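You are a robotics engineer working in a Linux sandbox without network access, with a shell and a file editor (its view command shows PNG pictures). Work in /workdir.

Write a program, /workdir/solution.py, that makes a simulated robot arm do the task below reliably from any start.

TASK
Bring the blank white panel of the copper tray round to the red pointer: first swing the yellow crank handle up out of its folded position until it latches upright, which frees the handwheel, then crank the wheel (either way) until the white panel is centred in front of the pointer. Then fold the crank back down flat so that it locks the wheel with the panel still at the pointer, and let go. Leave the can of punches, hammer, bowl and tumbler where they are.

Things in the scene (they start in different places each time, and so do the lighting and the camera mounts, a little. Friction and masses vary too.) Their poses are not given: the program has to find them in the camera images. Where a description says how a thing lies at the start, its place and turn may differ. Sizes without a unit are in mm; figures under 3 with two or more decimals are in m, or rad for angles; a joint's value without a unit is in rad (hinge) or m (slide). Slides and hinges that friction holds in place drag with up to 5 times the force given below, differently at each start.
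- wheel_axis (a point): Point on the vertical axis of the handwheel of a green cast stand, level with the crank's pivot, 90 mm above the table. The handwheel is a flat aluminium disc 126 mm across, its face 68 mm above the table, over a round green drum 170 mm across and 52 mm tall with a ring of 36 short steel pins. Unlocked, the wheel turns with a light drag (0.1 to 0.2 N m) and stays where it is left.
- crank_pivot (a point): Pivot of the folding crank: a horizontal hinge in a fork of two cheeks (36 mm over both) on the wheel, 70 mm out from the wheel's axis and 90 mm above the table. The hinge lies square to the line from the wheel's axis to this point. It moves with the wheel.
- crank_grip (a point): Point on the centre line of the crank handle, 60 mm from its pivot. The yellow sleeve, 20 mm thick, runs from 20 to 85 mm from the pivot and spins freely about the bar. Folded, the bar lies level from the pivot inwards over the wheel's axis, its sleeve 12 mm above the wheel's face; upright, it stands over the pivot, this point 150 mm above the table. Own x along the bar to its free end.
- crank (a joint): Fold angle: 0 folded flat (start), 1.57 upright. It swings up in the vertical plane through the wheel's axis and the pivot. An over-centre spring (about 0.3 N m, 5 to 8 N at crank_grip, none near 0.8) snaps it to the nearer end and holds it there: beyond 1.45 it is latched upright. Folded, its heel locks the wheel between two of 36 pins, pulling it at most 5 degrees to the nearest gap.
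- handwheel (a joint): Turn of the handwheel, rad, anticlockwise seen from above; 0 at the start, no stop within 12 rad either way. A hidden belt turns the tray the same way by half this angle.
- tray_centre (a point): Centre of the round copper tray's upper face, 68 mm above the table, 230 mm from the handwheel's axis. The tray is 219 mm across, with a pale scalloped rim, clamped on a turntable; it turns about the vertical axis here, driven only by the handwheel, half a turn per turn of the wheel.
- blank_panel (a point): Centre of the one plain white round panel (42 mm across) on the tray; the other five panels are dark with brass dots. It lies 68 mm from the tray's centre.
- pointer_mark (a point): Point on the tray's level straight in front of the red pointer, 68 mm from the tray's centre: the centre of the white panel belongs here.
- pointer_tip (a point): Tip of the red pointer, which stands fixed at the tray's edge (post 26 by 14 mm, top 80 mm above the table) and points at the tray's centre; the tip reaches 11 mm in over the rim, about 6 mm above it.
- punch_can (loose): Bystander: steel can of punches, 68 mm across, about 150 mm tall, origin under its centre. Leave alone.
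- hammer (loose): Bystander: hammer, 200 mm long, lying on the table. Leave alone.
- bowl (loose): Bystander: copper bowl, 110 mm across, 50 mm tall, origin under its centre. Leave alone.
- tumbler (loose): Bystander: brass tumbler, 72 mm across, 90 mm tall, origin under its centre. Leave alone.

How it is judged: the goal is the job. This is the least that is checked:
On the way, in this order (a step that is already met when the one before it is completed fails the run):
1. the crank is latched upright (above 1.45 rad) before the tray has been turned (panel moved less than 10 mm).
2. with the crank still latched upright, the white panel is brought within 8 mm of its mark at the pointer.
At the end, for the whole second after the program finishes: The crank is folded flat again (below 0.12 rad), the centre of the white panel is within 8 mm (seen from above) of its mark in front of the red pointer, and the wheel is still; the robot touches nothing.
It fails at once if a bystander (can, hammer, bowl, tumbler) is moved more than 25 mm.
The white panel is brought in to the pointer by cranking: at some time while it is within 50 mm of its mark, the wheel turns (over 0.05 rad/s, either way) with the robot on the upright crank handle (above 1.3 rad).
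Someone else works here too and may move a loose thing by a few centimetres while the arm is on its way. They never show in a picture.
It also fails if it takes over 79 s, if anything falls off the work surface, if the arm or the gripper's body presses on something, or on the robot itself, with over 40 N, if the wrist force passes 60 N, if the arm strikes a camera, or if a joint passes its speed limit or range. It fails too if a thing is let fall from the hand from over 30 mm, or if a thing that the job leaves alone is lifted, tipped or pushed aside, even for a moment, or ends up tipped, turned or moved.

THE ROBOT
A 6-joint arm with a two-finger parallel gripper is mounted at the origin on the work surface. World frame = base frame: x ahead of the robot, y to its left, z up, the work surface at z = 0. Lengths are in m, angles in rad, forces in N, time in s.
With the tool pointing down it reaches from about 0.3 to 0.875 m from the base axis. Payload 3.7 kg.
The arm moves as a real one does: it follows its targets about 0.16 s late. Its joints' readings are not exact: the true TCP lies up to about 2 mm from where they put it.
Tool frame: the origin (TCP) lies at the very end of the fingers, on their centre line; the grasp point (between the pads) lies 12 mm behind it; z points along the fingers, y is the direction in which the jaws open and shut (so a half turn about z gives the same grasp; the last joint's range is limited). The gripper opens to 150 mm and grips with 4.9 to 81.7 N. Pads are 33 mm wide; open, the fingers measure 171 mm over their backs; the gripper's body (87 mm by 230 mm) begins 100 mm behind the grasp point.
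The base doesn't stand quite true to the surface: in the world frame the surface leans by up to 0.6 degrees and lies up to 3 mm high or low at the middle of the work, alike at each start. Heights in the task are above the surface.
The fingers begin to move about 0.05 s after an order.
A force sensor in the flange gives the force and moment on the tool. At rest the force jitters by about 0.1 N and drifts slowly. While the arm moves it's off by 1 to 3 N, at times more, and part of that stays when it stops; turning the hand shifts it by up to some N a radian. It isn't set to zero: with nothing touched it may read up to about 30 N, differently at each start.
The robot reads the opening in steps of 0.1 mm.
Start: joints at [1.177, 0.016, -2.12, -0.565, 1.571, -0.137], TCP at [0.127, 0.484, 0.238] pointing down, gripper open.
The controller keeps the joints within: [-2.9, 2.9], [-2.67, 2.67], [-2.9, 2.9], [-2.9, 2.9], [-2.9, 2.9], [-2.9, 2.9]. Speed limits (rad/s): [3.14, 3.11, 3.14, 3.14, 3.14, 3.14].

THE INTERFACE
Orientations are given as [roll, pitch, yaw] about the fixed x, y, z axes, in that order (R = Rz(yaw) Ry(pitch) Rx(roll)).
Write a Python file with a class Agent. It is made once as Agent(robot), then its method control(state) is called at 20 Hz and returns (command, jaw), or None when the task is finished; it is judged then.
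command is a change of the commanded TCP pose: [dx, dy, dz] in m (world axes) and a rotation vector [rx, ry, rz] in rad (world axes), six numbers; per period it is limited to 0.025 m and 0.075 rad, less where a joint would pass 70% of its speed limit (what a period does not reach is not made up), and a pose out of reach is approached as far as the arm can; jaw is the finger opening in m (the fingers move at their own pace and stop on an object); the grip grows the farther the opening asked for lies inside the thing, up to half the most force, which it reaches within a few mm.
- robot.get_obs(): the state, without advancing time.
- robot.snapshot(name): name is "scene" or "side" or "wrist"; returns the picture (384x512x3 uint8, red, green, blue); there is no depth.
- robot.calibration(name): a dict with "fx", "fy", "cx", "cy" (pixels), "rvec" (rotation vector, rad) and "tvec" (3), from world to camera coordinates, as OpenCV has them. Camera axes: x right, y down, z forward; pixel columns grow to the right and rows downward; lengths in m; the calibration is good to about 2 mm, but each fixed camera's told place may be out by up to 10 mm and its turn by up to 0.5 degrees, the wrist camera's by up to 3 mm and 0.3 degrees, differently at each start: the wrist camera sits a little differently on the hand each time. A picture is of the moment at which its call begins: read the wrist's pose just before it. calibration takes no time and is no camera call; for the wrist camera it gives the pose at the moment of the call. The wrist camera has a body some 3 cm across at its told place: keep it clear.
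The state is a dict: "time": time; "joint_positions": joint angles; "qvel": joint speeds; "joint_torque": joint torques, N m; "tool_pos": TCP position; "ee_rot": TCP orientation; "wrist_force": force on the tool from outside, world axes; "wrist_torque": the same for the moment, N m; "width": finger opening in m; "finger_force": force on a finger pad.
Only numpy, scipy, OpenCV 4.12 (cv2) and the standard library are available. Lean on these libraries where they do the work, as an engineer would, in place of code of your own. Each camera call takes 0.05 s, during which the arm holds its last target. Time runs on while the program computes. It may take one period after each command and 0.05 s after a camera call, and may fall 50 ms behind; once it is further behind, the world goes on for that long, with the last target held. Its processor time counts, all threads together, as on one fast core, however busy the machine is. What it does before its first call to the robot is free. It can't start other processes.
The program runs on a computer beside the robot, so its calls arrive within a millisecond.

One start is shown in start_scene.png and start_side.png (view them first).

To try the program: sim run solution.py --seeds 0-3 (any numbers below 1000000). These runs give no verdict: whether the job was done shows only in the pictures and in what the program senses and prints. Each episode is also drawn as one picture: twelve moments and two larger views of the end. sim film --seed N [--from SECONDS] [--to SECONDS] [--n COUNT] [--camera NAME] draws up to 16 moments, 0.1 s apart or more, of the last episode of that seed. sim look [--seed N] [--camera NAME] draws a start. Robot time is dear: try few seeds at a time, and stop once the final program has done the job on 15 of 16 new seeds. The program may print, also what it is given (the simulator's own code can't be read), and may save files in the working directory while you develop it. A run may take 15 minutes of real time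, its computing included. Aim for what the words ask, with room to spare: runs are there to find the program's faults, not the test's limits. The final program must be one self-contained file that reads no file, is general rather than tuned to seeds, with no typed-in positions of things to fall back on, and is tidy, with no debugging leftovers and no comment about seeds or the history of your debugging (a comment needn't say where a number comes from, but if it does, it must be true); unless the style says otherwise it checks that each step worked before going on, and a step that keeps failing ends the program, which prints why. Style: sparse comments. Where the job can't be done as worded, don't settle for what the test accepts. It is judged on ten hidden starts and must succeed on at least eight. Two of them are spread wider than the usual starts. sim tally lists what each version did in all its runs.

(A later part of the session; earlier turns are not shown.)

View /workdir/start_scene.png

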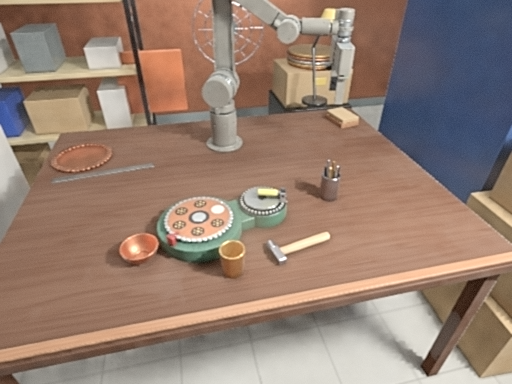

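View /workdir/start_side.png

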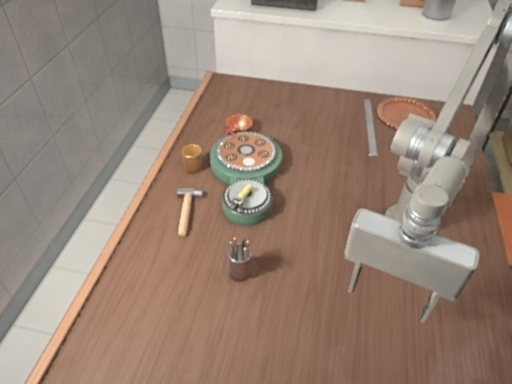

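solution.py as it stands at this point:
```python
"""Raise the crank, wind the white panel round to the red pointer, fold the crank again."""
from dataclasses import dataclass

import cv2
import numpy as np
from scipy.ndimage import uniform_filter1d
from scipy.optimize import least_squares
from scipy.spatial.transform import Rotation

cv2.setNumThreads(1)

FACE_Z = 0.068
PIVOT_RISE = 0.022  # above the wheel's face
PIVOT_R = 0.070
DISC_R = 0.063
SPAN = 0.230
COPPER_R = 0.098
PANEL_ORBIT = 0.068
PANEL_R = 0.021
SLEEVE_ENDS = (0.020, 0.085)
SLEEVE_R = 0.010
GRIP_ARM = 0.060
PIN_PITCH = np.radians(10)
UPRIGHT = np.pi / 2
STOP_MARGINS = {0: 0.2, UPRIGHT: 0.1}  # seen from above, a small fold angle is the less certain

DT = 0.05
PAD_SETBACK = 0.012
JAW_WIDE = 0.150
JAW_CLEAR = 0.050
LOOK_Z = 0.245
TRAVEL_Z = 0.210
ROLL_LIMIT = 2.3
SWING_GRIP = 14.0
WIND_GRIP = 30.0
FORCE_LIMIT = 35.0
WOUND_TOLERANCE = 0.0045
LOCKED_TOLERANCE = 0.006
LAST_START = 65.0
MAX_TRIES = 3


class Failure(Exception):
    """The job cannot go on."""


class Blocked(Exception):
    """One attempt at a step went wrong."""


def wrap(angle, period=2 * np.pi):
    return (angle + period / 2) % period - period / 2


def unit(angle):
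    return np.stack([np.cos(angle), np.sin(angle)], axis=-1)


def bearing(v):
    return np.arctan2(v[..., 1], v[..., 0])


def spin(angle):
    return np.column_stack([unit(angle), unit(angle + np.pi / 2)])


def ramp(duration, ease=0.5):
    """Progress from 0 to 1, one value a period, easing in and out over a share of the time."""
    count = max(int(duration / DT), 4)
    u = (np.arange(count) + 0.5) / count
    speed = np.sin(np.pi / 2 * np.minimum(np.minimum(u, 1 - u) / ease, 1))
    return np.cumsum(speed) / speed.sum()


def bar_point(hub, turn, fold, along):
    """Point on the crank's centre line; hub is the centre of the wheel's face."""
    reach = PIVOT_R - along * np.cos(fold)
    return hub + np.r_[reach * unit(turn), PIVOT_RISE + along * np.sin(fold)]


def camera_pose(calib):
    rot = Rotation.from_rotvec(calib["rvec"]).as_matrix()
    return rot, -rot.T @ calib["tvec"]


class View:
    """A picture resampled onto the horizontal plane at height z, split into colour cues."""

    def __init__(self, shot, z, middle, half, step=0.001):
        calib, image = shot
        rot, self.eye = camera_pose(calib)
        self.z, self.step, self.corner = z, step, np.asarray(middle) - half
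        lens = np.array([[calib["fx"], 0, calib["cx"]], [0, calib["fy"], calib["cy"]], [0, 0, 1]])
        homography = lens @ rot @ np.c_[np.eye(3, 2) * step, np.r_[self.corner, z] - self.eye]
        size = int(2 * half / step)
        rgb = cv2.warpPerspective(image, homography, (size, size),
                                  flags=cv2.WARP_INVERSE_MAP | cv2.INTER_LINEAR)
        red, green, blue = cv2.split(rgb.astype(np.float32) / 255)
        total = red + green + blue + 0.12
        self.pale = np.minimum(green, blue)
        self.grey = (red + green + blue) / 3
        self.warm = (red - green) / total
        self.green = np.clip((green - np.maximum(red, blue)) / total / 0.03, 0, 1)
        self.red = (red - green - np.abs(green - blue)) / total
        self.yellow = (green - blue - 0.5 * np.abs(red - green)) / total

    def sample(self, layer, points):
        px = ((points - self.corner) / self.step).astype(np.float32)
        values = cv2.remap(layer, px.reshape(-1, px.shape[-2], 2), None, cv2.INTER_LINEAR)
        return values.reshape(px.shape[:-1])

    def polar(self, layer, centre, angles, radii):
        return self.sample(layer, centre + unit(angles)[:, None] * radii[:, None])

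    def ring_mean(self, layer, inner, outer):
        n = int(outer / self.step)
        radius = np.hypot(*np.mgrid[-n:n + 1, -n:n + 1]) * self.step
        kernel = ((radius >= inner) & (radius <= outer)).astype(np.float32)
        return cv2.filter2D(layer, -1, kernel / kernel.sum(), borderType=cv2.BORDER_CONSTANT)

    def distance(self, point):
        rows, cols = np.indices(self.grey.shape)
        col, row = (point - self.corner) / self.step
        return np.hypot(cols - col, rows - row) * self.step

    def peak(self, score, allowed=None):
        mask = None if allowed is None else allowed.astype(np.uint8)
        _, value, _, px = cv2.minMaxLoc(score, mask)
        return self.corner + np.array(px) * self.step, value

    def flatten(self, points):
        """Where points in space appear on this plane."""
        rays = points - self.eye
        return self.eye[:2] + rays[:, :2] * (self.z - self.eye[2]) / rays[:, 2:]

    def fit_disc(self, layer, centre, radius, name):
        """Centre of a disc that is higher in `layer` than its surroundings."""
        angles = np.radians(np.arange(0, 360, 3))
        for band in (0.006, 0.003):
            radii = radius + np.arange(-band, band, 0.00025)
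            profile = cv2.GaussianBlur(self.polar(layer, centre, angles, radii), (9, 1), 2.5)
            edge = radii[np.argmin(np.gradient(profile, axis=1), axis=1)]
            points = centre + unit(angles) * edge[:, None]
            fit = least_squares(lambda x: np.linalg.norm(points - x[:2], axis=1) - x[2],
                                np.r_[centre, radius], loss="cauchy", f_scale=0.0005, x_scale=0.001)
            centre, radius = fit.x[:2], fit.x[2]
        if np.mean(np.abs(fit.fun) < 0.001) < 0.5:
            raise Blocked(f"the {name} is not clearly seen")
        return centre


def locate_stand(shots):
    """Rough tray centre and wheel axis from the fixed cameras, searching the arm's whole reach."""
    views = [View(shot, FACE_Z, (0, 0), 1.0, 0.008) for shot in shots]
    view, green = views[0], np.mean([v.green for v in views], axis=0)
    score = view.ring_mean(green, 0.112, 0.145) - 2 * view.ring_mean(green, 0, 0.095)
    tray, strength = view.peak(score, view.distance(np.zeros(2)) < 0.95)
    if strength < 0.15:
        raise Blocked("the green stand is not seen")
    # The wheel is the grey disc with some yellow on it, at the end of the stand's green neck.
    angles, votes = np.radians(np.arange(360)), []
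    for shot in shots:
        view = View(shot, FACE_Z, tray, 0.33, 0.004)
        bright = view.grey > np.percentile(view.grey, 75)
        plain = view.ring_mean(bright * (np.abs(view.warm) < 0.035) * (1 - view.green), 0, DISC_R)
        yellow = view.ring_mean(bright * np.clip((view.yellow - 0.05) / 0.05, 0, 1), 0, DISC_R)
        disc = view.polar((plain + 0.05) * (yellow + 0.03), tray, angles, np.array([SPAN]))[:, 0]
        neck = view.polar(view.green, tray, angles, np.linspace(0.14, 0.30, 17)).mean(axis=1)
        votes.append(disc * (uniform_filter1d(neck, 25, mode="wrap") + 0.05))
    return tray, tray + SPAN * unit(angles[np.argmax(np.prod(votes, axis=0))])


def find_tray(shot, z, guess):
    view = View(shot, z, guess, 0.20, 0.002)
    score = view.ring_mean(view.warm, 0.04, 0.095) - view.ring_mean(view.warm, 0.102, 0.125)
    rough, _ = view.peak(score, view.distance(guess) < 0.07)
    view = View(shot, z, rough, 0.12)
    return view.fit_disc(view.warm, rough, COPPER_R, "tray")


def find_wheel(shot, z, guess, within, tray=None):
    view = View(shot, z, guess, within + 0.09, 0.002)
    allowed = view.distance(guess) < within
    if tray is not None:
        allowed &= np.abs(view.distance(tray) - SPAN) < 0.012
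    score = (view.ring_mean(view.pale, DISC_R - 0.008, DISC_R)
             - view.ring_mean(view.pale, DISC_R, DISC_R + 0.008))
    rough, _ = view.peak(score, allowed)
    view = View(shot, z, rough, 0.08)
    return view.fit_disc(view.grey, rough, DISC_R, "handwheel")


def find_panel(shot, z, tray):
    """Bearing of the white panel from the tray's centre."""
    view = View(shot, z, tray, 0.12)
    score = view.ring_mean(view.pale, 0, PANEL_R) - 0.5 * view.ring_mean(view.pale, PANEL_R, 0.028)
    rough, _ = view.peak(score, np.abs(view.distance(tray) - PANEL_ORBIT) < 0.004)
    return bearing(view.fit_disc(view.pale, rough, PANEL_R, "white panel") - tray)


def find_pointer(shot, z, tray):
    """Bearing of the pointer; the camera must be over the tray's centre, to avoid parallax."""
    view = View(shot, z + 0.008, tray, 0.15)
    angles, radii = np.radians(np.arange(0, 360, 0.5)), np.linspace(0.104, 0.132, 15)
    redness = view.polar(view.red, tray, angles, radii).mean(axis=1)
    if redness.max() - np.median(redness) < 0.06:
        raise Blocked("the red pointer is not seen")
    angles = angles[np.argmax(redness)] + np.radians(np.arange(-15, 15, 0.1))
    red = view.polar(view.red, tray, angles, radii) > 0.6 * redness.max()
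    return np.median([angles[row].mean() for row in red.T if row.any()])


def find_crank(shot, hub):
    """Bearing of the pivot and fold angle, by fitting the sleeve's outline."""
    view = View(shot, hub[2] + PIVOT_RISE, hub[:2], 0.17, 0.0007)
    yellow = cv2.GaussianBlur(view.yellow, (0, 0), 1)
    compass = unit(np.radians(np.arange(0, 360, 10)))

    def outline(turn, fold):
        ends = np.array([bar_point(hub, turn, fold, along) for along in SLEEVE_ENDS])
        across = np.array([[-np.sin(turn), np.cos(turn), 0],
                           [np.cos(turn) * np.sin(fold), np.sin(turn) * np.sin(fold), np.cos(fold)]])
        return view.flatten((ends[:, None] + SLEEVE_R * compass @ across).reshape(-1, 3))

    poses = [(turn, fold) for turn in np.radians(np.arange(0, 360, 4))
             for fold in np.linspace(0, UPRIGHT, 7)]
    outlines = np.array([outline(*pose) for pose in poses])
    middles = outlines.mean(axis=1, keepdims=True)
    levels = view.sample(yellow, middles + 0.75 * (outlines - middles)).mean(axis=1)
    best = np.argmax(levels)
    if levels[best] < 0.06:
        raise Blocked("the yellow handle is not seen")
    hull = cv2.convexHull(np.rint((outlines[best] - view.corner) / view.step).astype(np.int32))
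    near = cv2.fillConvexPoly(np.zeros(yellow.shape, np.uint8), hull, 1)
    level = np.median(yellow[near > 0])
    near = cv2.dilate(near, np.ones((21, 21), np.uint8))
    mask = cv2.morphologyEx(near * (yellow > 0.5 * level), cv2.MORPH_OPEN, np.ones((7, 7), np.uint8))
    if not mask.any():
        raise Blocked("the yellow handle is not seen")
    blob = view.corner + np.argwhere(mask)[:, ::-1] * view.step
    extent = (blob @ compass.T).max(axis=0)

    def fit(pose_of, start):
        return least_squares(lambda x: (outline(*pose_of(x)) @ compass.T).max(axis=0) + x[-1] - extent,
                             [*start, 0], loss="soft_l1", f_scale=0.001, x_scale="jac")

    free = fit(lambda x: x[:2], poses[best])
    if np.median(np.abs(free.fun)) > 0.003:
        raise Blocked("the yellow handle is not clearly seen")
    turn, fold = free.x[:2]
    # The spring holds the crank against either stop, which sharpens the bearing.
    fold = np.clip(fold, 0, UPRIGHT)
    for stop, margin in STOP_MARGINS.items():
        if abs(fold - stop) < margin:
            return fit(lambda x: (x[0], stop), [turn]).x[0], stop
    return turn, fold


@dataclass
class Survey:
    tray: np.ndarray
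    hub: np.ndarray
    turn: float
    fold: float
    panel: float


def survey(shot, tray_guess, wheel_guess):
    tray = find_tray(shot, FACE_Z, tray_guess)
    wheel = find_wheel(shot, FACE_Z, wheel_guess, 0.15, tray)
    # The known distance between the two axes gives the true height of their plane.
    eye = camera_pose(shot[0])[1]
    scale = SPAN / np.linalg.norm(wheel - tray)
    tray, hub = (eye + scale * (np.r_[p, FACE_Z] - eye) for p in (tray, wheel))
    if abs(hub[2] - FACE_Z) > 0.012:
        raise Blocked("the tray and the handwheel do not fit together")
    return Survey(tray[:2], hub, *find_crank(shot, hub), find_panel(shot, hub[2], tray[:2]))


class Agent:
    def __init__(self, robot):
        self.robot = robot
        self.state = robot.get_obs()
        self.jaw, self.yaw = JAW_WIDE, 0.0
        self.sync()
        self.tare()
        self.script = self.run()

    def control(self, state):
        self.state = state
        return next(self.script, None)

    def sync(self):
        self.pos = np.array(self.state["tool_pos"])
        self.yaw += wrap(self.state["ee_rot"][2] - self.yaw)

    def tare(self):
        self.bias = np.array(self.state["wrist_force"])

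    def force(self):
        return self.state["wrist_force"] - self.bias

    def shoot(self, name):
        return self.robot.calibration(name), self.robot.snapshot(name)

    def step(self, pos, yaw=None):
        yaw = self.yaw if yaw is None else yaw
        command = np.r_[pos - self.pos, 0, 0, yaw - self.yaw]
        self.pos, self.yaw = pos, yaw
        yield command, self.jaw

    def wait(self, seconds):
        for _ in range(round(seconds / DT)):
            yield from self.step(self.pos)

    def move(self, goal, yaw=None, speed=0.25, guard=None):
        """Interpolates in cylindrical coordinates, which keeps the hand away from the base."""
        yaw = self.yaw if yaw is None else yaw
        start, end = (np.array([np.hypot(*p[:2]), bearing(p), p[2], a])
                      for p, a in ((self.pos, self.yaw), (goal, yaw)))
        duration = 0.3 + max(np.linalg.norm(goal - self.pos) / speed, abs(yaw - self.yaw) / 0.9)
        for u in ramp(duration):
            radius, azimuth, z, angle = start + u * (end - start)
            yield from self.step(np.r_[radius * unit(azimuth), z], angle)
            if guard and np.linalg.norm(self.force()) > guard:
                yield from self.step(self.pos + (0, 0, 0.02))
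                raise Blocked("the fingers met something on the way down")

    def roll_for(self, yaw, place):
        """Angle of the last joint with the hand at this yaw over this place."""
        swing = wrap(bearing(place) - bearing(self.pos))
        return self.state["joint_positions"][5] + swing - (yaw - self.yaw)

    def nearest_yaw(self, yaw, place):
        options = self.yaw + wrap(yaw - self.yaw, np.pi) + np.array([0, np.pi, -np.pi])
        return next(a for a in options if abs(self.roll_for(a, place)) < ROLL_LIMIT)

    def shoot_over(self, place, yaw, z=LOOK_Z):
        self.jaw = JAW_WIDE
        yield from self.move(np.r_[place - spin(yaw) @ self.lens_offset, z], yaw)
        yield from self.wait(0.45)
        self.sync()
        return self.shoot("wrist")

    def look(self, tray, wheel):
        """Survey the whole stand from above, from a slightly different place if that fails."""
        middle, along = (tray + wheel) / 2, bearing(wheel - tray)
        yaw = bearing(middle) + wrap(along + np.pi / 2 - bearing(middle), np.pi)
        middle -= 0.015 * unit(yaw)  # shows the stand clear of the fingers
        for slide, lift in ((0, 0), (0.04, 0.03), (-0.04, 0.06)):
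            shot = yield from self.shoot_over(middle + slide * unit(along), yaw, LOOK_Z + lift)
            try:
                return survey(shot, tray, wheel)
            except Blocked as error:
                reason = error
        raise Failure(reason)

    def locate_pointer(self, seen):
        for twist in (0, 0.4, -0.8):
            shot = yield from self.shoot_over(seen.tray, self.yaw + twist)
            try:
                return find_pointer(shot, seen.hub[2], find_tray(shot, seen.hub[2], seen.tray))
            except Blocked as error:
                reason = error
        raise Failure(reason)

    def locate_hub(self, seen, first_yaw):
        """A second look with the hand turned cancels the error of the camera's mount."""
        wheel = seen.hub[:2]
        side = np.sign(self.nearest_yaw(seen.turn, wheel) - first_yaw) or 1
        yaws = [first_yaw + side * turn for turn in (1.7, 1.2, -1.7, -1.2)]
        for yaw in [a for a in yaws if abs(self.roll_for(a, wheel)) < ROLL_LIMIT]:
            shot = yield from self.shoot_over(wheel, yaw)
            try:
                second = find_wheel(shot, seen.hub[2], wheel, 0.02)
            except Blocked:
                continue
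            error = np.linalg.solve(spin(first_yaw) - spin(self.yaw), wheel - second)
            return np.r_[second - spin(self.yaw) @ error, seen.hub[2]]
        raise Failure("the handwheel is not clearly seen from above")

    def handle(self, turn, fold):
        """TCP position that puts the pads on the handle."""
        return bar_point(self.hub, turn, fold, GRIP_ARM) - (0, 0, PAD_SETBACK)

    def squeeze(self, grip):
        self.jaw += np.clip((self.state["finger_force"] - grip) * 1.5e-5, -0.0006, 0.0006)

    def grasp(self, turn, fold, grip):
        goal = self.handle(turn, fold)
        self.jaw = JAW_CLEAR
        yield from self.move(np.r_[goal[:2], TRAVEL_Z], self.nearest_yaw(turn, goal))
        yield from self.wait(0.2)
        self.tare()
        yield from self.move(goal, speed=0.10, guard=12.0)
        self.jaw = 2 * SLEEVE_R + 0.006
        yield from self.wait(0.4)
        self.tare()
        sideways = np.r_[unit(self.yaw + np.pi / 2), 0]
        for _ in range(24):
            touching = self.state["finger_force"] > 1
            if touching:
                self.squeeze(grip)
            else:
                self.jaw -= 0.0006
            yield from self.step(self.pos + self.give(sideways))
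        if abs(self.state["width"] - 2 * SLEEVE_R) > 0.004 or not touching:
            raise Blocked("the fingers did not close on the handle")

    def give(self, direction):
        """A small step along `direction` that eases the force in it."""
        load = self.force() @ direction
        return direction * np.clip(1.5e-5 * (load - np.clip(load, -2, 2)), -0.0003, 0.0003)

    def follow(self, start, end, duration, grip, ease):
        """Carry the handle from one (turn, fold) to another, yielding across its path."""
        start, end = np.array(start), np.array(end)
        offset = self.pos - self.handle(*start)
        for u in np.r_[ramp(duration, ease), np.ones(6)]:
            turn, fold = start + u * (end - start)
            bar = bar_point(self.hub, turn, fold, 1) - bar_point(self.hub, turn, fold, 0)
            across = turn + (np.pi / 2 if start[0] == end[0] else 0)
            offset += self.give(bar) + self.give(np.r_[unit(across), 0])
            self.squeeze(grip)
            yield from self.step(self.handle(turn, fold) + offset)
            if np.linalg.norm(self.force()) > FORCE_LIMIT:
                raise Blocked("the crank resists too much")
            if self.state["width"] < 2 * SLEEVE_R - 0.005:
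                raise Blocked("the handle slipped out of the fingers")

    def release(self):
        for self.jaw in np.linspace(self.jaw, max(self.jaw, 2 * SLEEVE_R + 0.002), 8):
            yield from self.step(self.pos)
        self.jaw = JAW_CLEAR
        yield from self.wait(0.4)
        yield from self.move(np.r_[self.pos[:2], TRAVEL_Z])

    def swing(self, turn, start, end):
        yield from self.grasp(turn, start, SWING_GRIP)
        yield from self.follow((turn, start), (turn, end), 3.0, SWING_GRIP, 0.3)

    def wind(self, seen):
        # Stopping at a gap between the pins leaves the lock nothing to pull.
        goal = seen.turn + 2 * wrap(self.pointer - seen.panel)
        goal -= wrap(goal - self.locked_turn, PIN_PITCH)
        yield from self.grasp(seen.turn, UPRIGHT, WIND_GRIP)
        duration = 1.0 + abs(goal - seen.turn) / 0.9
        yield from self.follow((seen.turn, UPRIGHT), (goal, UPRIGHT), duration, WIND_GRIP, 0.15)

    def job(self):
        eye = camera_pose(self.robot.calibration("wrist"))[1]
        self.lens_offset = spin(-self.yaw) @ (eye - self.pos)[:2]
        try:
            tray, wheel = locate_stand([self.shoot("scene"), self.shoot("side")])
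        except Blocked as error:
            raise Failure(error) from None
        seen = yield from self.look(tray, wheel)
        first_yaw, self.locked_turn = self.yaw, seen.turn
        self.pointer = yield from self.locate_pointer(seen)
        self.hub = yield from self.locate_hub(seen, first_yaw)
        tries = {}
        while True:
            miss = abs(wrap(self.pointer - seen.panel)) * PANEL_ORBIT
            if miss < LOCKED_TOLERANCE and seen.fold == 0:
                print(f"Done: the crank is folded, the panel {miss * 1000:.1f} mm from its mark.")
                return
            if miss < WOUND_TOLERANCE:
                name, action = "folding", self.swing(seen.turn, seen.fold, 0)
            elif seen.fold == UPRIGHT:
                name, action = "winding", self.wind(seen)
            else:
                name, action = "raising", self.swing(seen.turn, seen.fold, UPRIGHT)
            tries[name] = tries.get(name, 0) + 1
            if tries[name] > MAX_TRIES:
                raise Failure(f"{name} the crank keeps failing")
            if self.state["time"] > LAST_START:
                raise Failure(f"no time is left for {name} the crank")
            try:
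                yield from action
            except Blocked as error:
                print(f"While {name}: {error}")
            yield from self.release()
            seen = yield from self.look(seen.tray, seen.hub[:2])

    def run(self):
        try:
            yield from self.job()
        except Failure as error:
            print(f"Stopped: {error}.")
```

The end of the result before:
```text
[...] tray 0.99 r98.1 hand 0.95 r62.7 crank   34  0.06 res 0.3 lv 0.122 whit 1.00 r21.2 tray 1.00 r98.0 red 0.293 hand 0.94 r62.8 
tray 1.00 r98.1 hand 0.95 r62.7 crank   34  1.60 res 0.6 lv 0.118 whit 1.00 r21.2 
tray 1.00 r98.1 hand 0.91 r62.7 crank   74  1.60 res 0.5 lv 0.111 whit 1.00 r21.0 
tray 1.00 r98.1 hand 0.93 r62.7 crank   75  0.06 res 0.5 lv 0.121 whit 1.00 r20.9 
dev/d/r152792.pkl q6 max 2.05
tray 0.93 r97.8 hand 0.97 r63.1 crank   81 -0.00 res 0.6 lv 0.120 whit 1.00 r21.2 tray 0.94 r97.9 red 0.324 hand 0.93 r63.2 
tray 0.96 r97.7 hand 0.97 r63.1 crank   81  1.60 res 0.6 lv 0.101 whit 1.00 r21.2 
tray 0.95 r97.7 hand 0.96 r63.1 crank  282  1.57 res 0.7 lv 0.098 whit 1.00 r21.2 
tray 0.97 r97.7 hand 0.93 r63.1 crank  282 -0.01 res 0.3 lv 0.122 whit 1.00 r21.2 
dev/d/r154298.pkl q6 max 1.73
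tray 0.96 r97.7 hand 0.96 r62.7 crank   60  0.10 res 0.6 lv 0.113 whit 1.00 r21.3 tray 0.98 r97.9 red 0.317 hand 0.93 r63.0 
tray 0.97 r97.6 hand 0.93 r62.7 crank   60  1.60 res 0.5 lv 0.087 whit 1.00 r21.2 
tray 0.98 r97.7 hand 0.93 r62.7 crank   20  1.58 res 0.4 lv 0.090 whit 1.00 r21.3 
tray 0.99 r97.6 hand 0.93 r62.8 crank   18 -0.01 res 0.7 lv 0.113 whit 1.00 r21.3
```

```bash
cd /workdir; sed -i 's/if levels\[best\] < 0.06/if levels[best] < 0.04/' solution.py; cat > dev/t.py <<'E'
import sys,glob,pickle; sys.path.insert(0,'.')
from solution import *
def go(shots,g):
    S=[(c,np.uint8(np.clip(im*np.array(g),0,255))) for n,t,(c,im) in shots]
    T,W=locate_stand(S[:2]); s=survey(S[2],T,W)
    o=[find_pointer(S[3],s.hub[2],find_tray(S[3],s.hub[2],s.tray))]; w=find_wheel(S[4],s.hub[2],s.hub[:2],.02)
    ss=[s]+[survey(x,s.tray,s.hub[:2]) for x in S[5:]]
    return np.array(o+[x.panel for x in ss]),np.array([x.turn for x in ss]),np.array([x.fold for x in ss]),np.r_[w,s.hub]
D=[pickle.load(open(f,'rb'))[1] for f in sorted(glob.glob('dev/d/r*'))]
B=[go(d,1) for d in D]
for g in (.55,1.3,(1.07,1,.9),(.93,1,1.08),(.96,1.04,.96),(1.04,.96,1.04)):
    E=[];bad=[]
    for d,b in zip(D,B):
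        try: r=go(d,g); E.append([np.degrees(abs(wrap(r[0]-b[0])).max()),np.degrees(abs(wrap(r[1]-b[1])).max()),abs(r[2]-b[2]).max(),abs(r[3]-b[3]).max()*1e3])
        except Blocked as e: bad.append(str(e))
    print(g,np.max(E,axis=0).round(2),bad)
E
python3 dev/t.py
```

```text
0.55 [0.1  0.32 0.   0.07] []
1.3 [0.16 3.14 0.   0.17] []
(1.07, 1, 0.9) [0.08 1.01 0.   0.2 ] []
(0.93, 1, 1.08) [0.05 0.89 0.   0.07] []
(0.96, 1.04, 0.96) [0.06 1.69 0.   0.13] []
(1.04, 0.96, 1.04) [0.07 1.4  0.   0.12] []
```

```bash
cd /workdir; sed -n '1,45p;225,460p' solution.py; sim run solution.py --seeds 200-207
```

```text
"""Raise the crank, wind the white panel round to the red pointer, fold the crank again."""
from dataclasses import dataclass

import cv2
import numpy as np
from scipy.ndimage import uniform_filter1d
from scipy.optimize import least_squares
from scipy.spatial.transform import Rotation

cv2.setNumThreads(1)

FACE_Z = 0.068
PIVOT_RISE = 0.022  # above the wheel's face
PIVOT_R = 0.070
DISC_R = 0.063
SPAN = 0.230
COPPER_R = 0.098
PANEL_ORBIT = 0.068
PANEL_R = 0.021
SLEEVE_ENDS = (0.020, 0.085)
SLEEVE_R = 0.010
GRIP_ARM = 0.060
PIN_PITCH = np.radians(10)
UPRIGHT = np.pi / 2
STOP_MARGINS = {0: 0.2, UPRIGHT: 0.1}  # seen from above, a small fold angle is the less certain

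DT = 0.05
PAD_SETBACK = 0.012
JAW_WIDE = 0.150
JAW_CLEAR = 0.050
LOOK_Z = 0.245
TRAVEL_Z = 0.210
ROLL_LIMIT = 2.3
SWING_GRIP = 14.0
WIND_GRIP = 30.0
FORCE_LIMIT = 35.0
WOUND_TOLERANCE = 0.0045
LOCKED_TOLERANCE = 0.006
LAST_START = 65.0
MAX_TRIES = 3


class Failure(Exception):
    """The job cannot go on."""

    poses = [(turn, fold) for turn in np.radians(np.arange(0, 360, 4))
             for fold in np.linspace(0, UPRIGHT, 7)]
    outlines = np.array([outline(*pose) for pose in poses])
    middles = outlines.mean(axis=1, keepdims=True)
    levels = view.sample(yellow, middles + 0.75 * (outlines - middles)).mean(axis=1)
    best = np.argmax(levels)
    if levels[best] < 0.04:
        raise Blocked("the yellow handle is not seen")
    hull = cv2.convexHull(np.rint((outlines[best] - view.corner) / view.step).astype(np.int32))
    near = cv2.fillConvexPoly(np.zeros(yellow.shape, np.uint8), hull, 1)
    level = np.median(yellow[near > 0])
    near = cv2.dilate(near, np.ones((21, 21), np.uint8))
    mask = cv2.morphologyEx(near * (yellow > 0.5 * level), cv2.MORPH_OPEN, np.ones((7, 7), np.uint8))
    if not mask.any():
        raise Blocked("the yellow handle is not seen")
    blob = view.corner + np.argwhere(mask)[:, ::-1] * view.step
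    extent = (blob @ compass.T).max(axis=0)

    def fit(pose_of, start):
        return least_squares(lambda x: (outline(*pose_of(x)) @ compass.T).max(axis=0) + x[-1] - extent,
                             [*start, 0], loss="soft_l1", f_scale=0.001, x_scale="jac")

    free = fit(lambda x: x[:2], poses[best])
    if np.median(np.abs(free.fun)) > 0.003:
        raise Blocked("the yellow handle is not clearly seen")
    turn, fold = free.x[:2]
    # The spring holds the crank against either stop, which sharpens the bearing.
    fold = np.clip(fold, 0, UPRIGHT)
    for stop, margin in STOP_MARGINS.items():
        if abs(fold - stop) < margin:
            return fit(lambda x: (x[0], stop), [turn]).x[0], stop
    return turn, fold


@dataclass
class Survey:
    tray: np.ndarray
    hub: np.ndarray
    turn: float
    fold: float
    panel: float


def survey(shot, tray_guess, wheel_guess):
    tray = find_tray(shot, FACE_Z, tray_guess)
    wheel = find_wheel(shot, FACE_Z, wheel_guess, 0.15, tray)
    # The known distance between the two axes gives the true height of their plane.
    eye = camera_pose(shot[0])[1]
    scale = SPAN / np.linalg.norm(wheel - tray)
    tray, hub = (eye + scale * (np.r_[p, FACE_Z] - eye) for p in (tray, wheel))
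    if abs(hub[2] - FACE_Z) > 0.012:
        raise Blocked("the tray and the handwheel do not fit together")
    return Survey(tray[:2], hub, *find_crank(shot, hub), find_panel(shot, hub[2], tray[:2]))


class Agent:
    def __init__(self, robot):
        self.robot = robot
        self.state = robot.get_obs()
        self.jaw, self.yaw = JAW_WIDE, 0.0
        self.sync()
        self.tare()
        self.script = self.run()

    def control(self, state):
        self.state = state
        return next(self.script, None)

    def sync(self):
        self.pos = np.array(self.state["tool_pos"])
        self.yaw += wrap(self.state["ee_rot"][2] - self.yaw)

    def tare(self):
        self.bias = np.array(self.state["wrist_force"])

    def force(self):
        return self.state["wrist_force"] - self.bias

    def shoot(self, name):
        return self.robot.calibration(name), self.robot.snapshot(name)

    def step(self, pos, yaw=None):
        yaw = self.yaw if yaw is None else yaw
        command = np.r_[pos - self.pos, 0, 0, yaw - self.yaw]
        self.pos, self.yaw = pos, yaw
        yield command, self.jaw

    def wait(self, seconds):
        for _ in range(round(seconds / DT)):
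            yield from self.step(self.pos)

    def move(self, goal, yaw=None, speed=0.25, guard=None):
        """Interpolates in cylindrical coordinates, which keeps the hand away from the base."""
        yaw = self.yaw if yaw is None else yaw
        start, end = (np.array([np.hypot(*p[:2]), bearing(p), p[2], a])
                      for p, a in ((self.pos, self.yaw), (goal, yaw)))
        duration = 0.3 + max(np.linalg.norm(goal - self.pos) / speed, abs(yaw - self.yaw) / 0.9)
        for u in ramp(duration):
            radius, azimuth, z, angle = start + u * (end - start)
            yield from self.step(np.r_[radius * unit(azimuth), z], angle)
            if guard and np.linalg.norm(self.force()) > guard:
                yield from self.step(self.pos + (0, 0, 0.02))
                raise Blocked("the fingers met something on the way down")

    def roll_for(self, yaw, place):
        """Angle of the last joint with the hand at this yaw over this place."""
        swing = wrap(bearing(place) - bearing(self.pos))
        return self.state["joint_positions"][5] + swing - (yaw - self.yaw)

    def nearest_yaw(self, yaw, place):
        options = self.yaw + wrap(yaw - self.yaw, np.pi) + np.array([0, np.pi, -np.pi])
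        return next(a for a in options if abs(self.roll_for(a, place)) < ROLL_LIMIT)

    def shoot_over(self, place, yaw, z=LOOK_Z):
        self.jaw = JAW_WIDE
        yield from self.move(np.r_[place - spin(yaw) @ self.lens_offset, z], yaw)
        yield from self.wait(0.45)
        self.sync()
        return self.shoot("wrist")

    def look(self, tray, wheel):
        """Survey the whole stand from above, from a slightly different place if that fails."""
        middle, along = (tray + wheel) / 2, bearing(wheel - tray)
        yaw = bearing(middle) + wrap(along + np.pi / 2 - bearing(middle), np.pi)
        middle -= 0.015 * unit(yaw)  # shows the stand clear of the fingers
        for slide, lift in ((0, 0), (0.04, 0.03), (-0.04, 0.06)):
            shot = yield from self.shoot_over(middle + slide * unit(along), yaw, LOOK_Z + lift)
            try:
                return survey(shot, tray, wheel)
            except Blocked as error:
                reason = error
        raise Failure(reason)

    def locate_pointer(self, seen):
        for twist in (0, 0.4, -0.8):
            shot = yield from self.shoot_over(seen.tray, self.yaw + twist)
            try:
                return find_pointer(shot, seen.hub[2], find_tray(shot, seen.hub[2], seen.tray))
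            except Blocked as error:
                reason = error
        raise Failure(reason)

    def locate_hub(self, seen, first_yaw):
        """A second look with the hand turned cancels the error of the camera's mount."""
        wheel = seen.hub[:2]
        side = np.sign(self.nearest_yaw(seen.turn, wheel) - first_yaw) or 1
        yaws = [first_yaw + side * turn for turn in (1.7, 1.2, -1.7, -1.2)]
        for yaw in [a for a in yaws if abs(self.roll_for(a, wheel)) < ROLL_LIMIT]:
            shot = yield from self.shoot_over(wheel, yaw)
            try:
                second = find_wheel(shot, seen.hub[2], wheel, 0.02)
            except Blocked:
                continue
            error = np.linalg.solve(spin(first_yaw) - spin(self.yaw), wheel - second)
            return np.r_[second - spin(self.yaw) @ error, seen.hub[2]]
        raise Failure("the handwheel is not clearly seen from above")

    def handle(self, turn, fold):
        """TCP position that puts the pads on the handle."""
        return bar_point(self.hub, turn, fold, GRIP_ARM) - (0, 0, PAD_SETBACK)

    def squeeze(self, grip):
        self.jaw += np.clip((self.state["finger_force"] - grip) * 1.5e-5, -0.0006, 0.0006)

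    def grasp(self, turn, fold, grip):
        goal = self.handle(turn, fold)
        self.jaw = JAW_CLEAR
        yield from self.move(np.r_[goal[:2], TRAVEL_Z], self.nearest_yaw(turn, goal))
        yield from self.wait(0.2)
        self.tare()
        yield from self.move(goal, speed=0.10, guard=12.0)
        self.jaw = 2 * SLEEVE_R + 0.006
        yield from self.wait(0.4)
        self.tare()
        sideways = np.r_[unit(self.yaw + np.pi / 2), 0]
        for _ in range(24):
            touching = self.state["finger_force"] > 1
            if touching:
                self.squeeze(grip)
            else:
                self.jaw -= 0.0006
            yield from self.step(self.pos + self.give(sideways))
        if abs(self.state["width"] - 2 * SLEEVE_R) > 0.004 or not touching:
            raise Blocked("the fingers did not close on the handle")

    def give(self, direction):
        """A small step along `direction` that eases the force in it."""
        load = self.force() @ direction
        return direction * np.clip(1.5e-5 * (load - np.clip(load, -2, 2)), -0.0003, 0.0003)

    def follow(self, start, end, duration, grip, ease):
        """Carry the handle from one (turn, fold) to another, yielding across its path."""
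        start, end = np.array(start), np.array(end)
        offset = self.pos - self.handle(*start)
        for u in np.r_[ramp(duration, ease), np.ones(6)]:
            turn, fold = start + u * (end - start)
            bar = bar_point(self.hub, turn, fold, 1) - bar_point(self.hub, turn, fold, 0)
            across = turn + (np.pi / 2 if start[0] == end[0] else 0)
            offset += self.give(bar) + self.give(np.r_[unit(across), 0])
            self.squeeze(grip)
            yield from self.step(self.handle(turn, fold) + offset)
            if np.linalg.norm(self.force()) > FORCE_LIMIT:
                raise Blocked("the crank resists too much")
            if self.state["width"] < 2 * SLEEVE_R - 0.005:
                raise Blocked("the handle slipped out of the fingers")

    def release(self):
        for self.jaw in np.linspace(self.jaw, max(self.jaw, 2 * SLEEVE_R + 0.002), 8):
            yield from self.step(self.pos)
        self.jaw = JAW_CLEAR
        yield from self.wait(0.4)
        yield from self.move(np.r_[self.pos[:2], TRAVEL_Z])

    def swing(self, turn, start, end):
        yield from self.grasp(turn, start, SWING_GRIP)
        yield from self.follow((turn, start), (turn, end), 3.0, SWING_GRIP, 0.3)

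    def wind(self, seen):
        # Stopping at a gap between the pins leaves the lock nothing to pull.
        goal = seen.turn + 2 * wrap(self.pointer - seen.panel)
        goal -= wrap(goal - self.locked_turn, PIN_PITCH)
        yield from self.grasp(seen.turn, UPRIGHT, WIND_GRIP)
        duration = 1.0 + abs(goal - seen.turn) / 0.9
        yield from self.follow((seen.turn, UPRIGHT), (goal, UPRIGHT), duration, WIND_GRIP, 0.15)

    def job(self):
        eye = camera_pose(self.robot.calibration("wrist"))[1]
        self.lens_offset = spin(-self.yaw) @ (eye - self.pos)[:2]
        try:
            tray, wheel = locate_stand([self.shoot("scene"), self.shoot("side")])
        except Blocked as error:
            raise Failure(error) from None
        seen = yield from self.look(tray, wheel)
        first_yaw, self.locked_turn = self.yaw, seen.turn
        self.pointer = yield from self.locate_pointer(seen)
        self.hub = yield from self.locate_hub(seen, first_yaw)
seed 200: ran (43.45 s)
  peaks (forces smoothed over 0.04 s; joint_speed as a share of its limit): {'wrist_N': 14.64, 'joint_speed': 0.42}
  printed:
    Done: the crank is folded, the panel 1.5 mm from its mark.
seed 201: ran (43.8 s)
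  peaks (forces smoothed over 0.04 s; joint_speed as a share of its limit): {'wrist_N': 11.59, 'joint_speed': 0.42}
  printed:
    Done: the crank is folded, the panel 4.2 mm from its mark.
seed 202: ran (42.45 s)
  peaks (forces smoothed over 0.04 s; joint_speed as a share of its limit): {'wrist_N': 13.0, 'joint_speed': 0.37}
  printed:
    Done: the crank is folded, the panel 2.0 mm from its mark.
seed 203: ran (44.45 s)
  peaks (forces smoothed over 0.04 s; joint_speed as a share of its limit): {'wrist_N': 12.73, 'joint_speed': 0.37}
  printed:
    Done: the crank is folded, the panel 1.7 mm from its mark.
seed 204: ran (42.65 s)
  peaks (forces smoothed over 0.04 s; joint_speed as a share of its limit): {'wrist_N': 13.51, 'joint_speed': 0.36}
  printed:
    Done: the crank is folded, the panel 0.7 mm from its mark.
seed 205: ran (44.25 s)
  peaks (forces smoothed over 0.04 s; joint_speed as a share of its limit): {'wrist_N': 12.55, 'joint_speed': 0.38}
  printed:
    Done: the crank is folded, the panel 0.5 mm from its mark.
seed 206: ran (45.85 s)
  peaks (forces smoothed over 0.04 s; joint_speed as a share of its limit): {'wrist_N': 15.49, 'joint_speed': 0.47}
  printed:
    Done: the crank is folded, the panel 1.1 mm from its mark.
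seed 207: ran (43.75 s)
  peaks (forces smoothed over 0.04 s; joint_speed as a share of its limit): {'wrist_N': 12.14, 'joint_speed': 0.46}
  printed:
    Done: the crank is folded, the panel 2.4 mm from its mark.
seed 200 drawn, picture: /workdir/pics/film_60_200.png
seed 201 drawn, picture: /workdir/pics/film_60_201.png
seed 202 drawn, picture: /workdir/pics/film_60_202.png
seed 203 drawn, picture: /workdir/pics/film_60_203.png
seed 204 drawn, picture: /workdir/pics/film_60_204.png
seed 205 drawn, picture: /workdir/pics/film_60_205.png
seed 206 drawn, picture: /workdir/pics/film_60_206.png
seed 207 drawn, picture: /workdir/pics/film_60_207.png
8 run
```

```bash
cd /workdir; sim run solution.py --seeds 208-215; python3 -c "
import cv2,glob,numpy as np
im=[]
for s in range(200,216):
    f=glob.glob(f'pics/film_*_{s}.png')[0]; a=cv2.imread(f); im.append(cv2.putText(a[675:1005,60:560].copy(),str(s),(5,320),0,.8,(0,255,255),2))
cv2.imwrite('m.png',np.vstack([np.hstack(im[i*4:i*4+4]) for i in range(4)]))
im=[]
for s in range(200,216):
    a=cv2.imread(glob.glob(f'pics/film_*_{s}.png')[0]); im.append(np.hstack([a[60:190,40:290],a[510:640,940:1190]]))
cv2.imwrite('m2.png',cv2.resize(np.vstack([np.hstack(im[i*2:i*2+2]) for i in range(8)]),None,fx=1.5,fy=1.5))"; sim tally
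```

View /workdir/m.png

View /workdir/m2.png

```text
seed 208: ran (42.55 s)
  peaks (forces smoothed over 0.04 s; joint_speed as a share of its limit): {'wrist_N': 14.42, 'joint_speed': 0.37}
  printed:
    Done: the crank is folded, the panel 2.6 mm from its mark.
seed 209: ran (42.15 s)
  peaks (forces smoothed over 0.04 s; joint_speed as a share of its limit): {'wrist_N': 13.45, 'joint_speed': 0.39}
  printed:
    Done: the crank is folded, the panel 3.3 mm from its mark.
seed 210: ran (43.5 s)
  peaks (forces smoothed over 0.04 s; joint_speed as a share of its limit): {'wrist_N': 14.97, 'joint_speed': 0.4}
  printed:
    Done: the crank is folded, the panel 2.7 mm from its mark.
seed 211: ran (42.45 s)
  peaks (forces smoothed over 0.04 s; joint_speed as a share of its limit): {'wrist_N': 12.73, 'joint_speed': 0.38}
  printed:
    Done: the crank is folded, the panel 1.9 mm from its mark.
seed 212: ran (42.95 s)
  peaks (forces smoothed over 0.04 s; joint_speed as a share of its limit): {'wrist_N': 13.77, 'joint_speed': 0.39}
  printed:
    Done: the crank is folded, the panel 1.7 mm from its mark.
seed 213: ran (44.95 s)
  peaks (forces smoothed over 0.04 s; joint_speed as a share of its limit): {'wrist_N': 12.01, 'joint_speed': 0.36}
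  printed:
    Done: the crank is folded, the panel 0.0 mm from its mark.
seed 214: ran (43.55 s)
  peaks (forces smoothed over 0.04 s; joint_speed as a share of its limit): {'wrist_N': 9.86, 'joint_speed': 0.47}
  printed:
    Done: the crank is folded, the panel 1.5 mm from its mark.
seed 215: ran (43.8 s)
  peaks (forces smoothed over 0.04 s; joint_speed as a share of its limit): {'wrist_N': 13.5, 'joint_speed': 0.38}
  printed:
    Done: the crank is folded, the panel 2.7 mm from its mark.
seed 208 drawn, picture: /workdir/pics/film_68_208.png
seed 209 drawn, picture: /workdir/pics/film_68_209.png
seed 210 drawn, picture: /workdir/pics/film_68_210.png
seed 211 drawn, picture: /workdir/pics/film_68_211.png
seed 212 drawn, picture: /workdir/pics/film_68_212.png
seed 213 drawn, picture: /workdir/pics/film_68_213.png
seed 214 drawn, picture: /workdir/pics/film_68_214.png
seed 215 drawn, picture: /workdir/pics/film_68_215.png
8 run
version 1, dev/probe.py: 1 runs, on seeds 1; peak wrist force 1 N, highest fall 0 mm, largest shift of a thing to be left alone 0 mm
version 2, dev/grab.py: 24 runs, on seeds 0-23; peak wrist force 0 N, highest fall 0 mm, largest shift of a thing to be left alone 0 mm
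version 3, dev/grab.py: 11 runs, on seeds 0-10; peak wrist force 0 N, highest fall 0 mm, largest shift of a thing to be left alone 0 mm
version 4, dev/logged.py: 6 runs, on seeds 1-6; peak wrist force 23 N, highest fall 0 mm, largest shift of a thing to be left alone 0 mm
version 5, dev/logged.py: 4 runs, on seeds 2-5; peak wrist force 15 N, highest fall 0 mm, largest shift of a thing to be left alone 0 mm
version 6, dev/logged.py: 6 runs, on seeds 100-105; peak wrist force 14 N, highest fall 0 mm, largest shift of a thing to be left alone 0 mm
version 7, solution.py as it stands: 16 runs, on seeds 200-215; peak wrist force 16 N, highest fall 0 mm, largest shift of a thing to be left alone 0 mm
```

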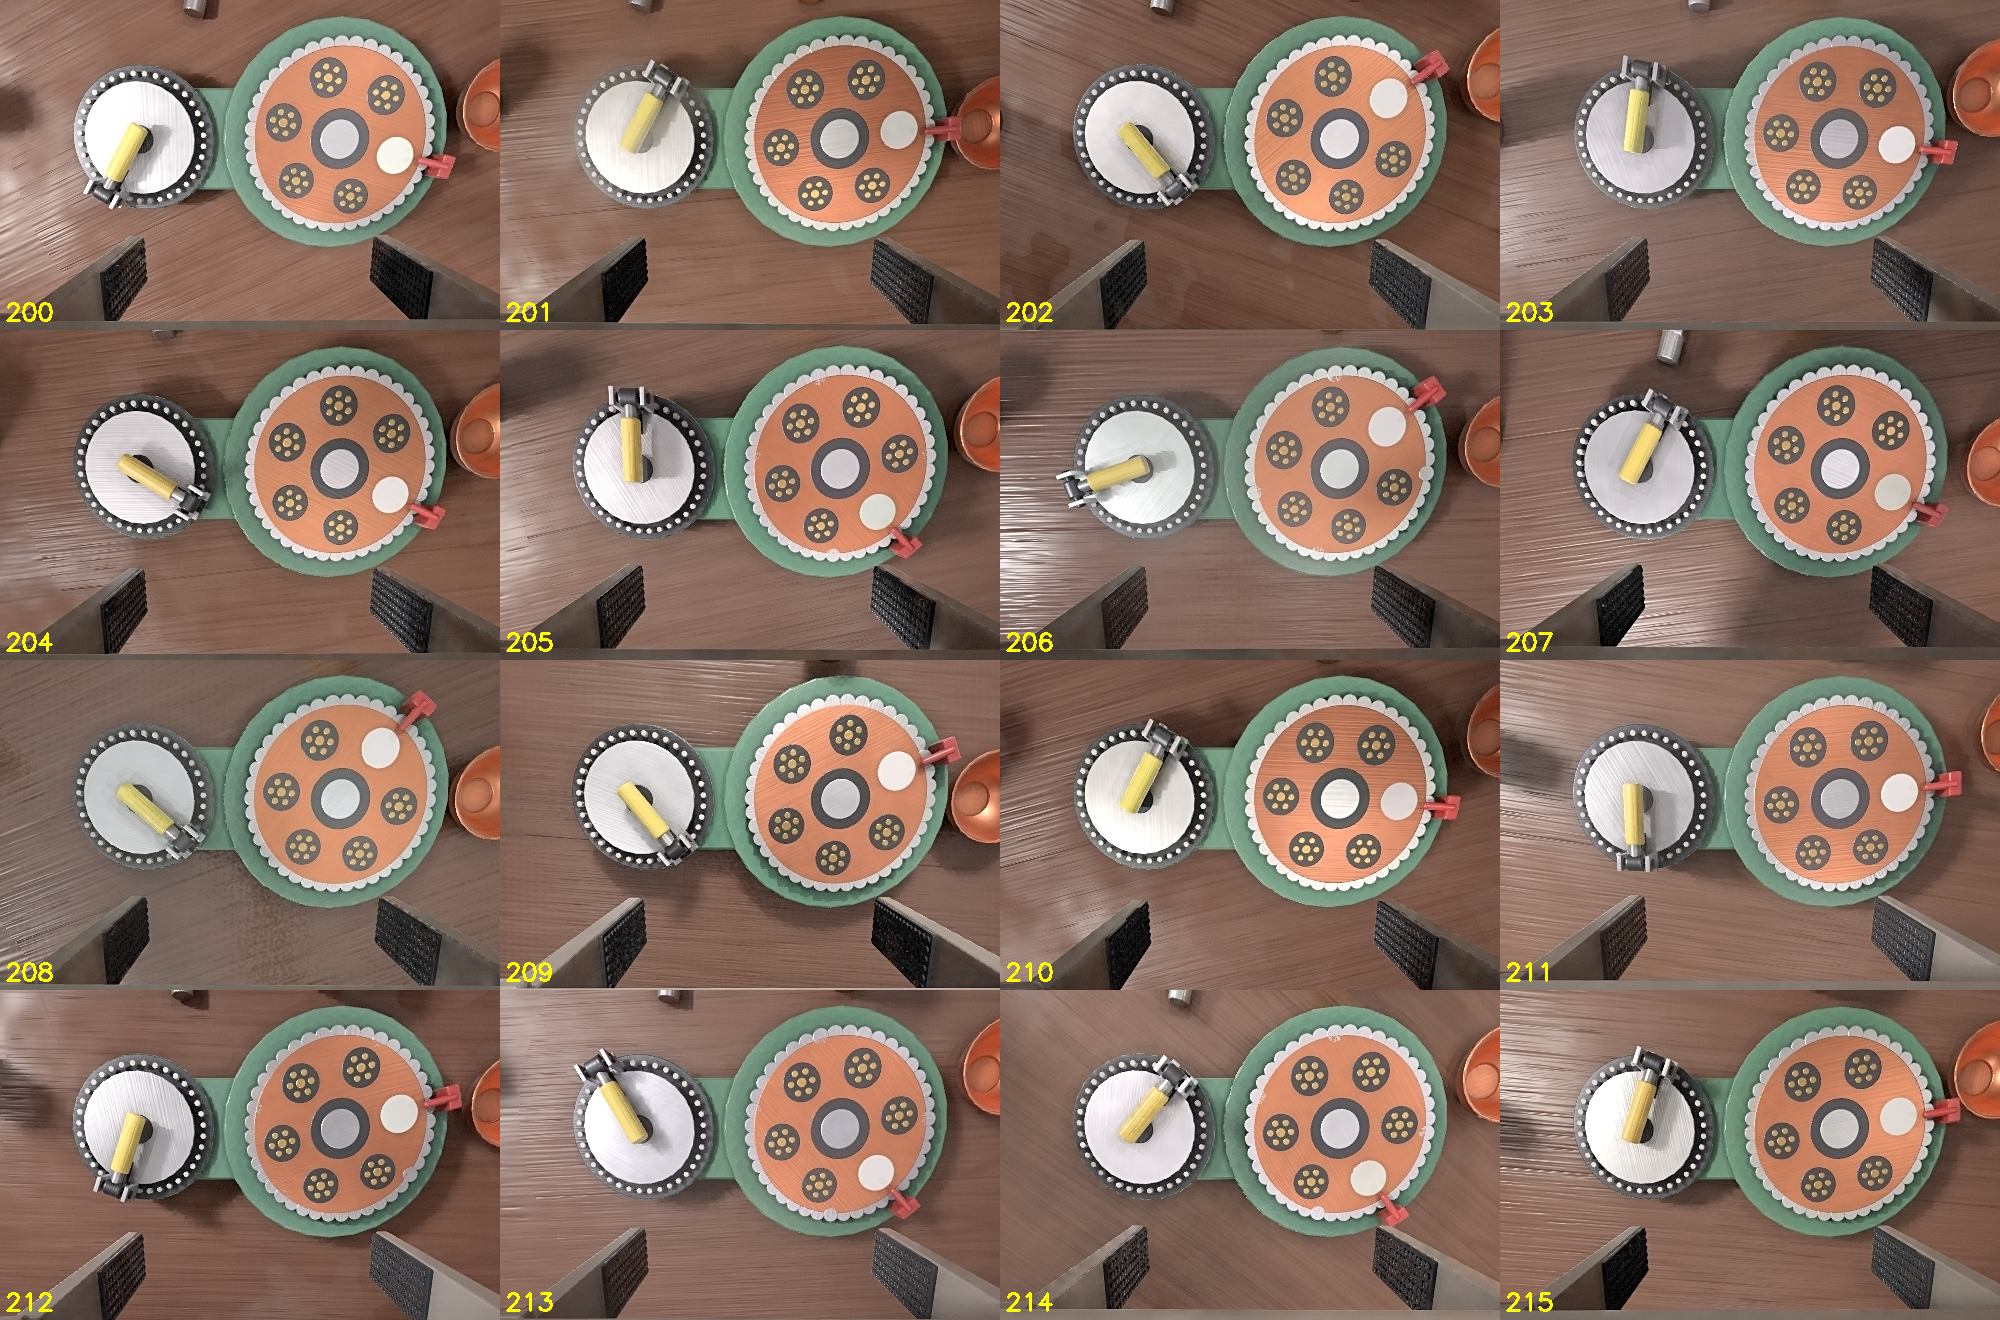

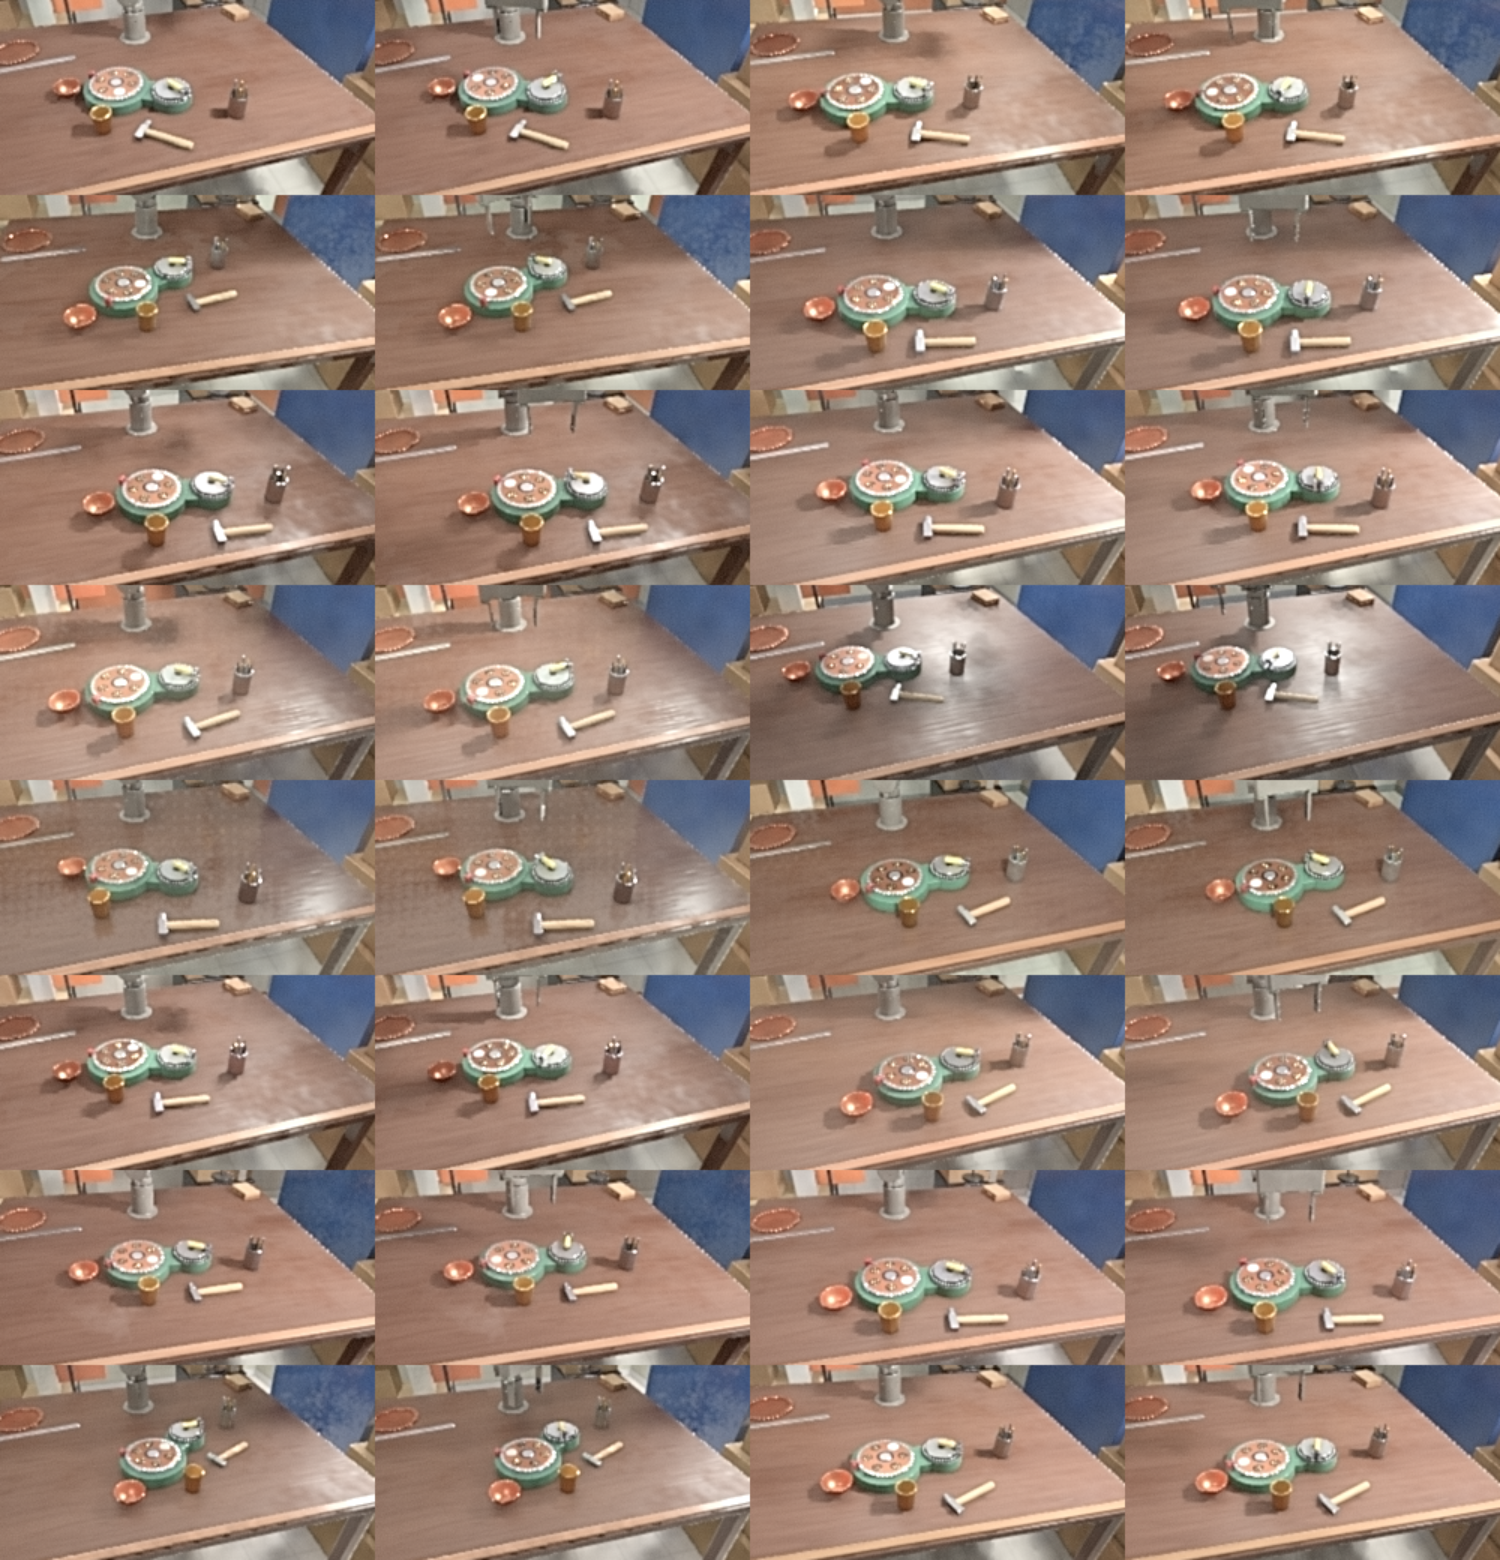

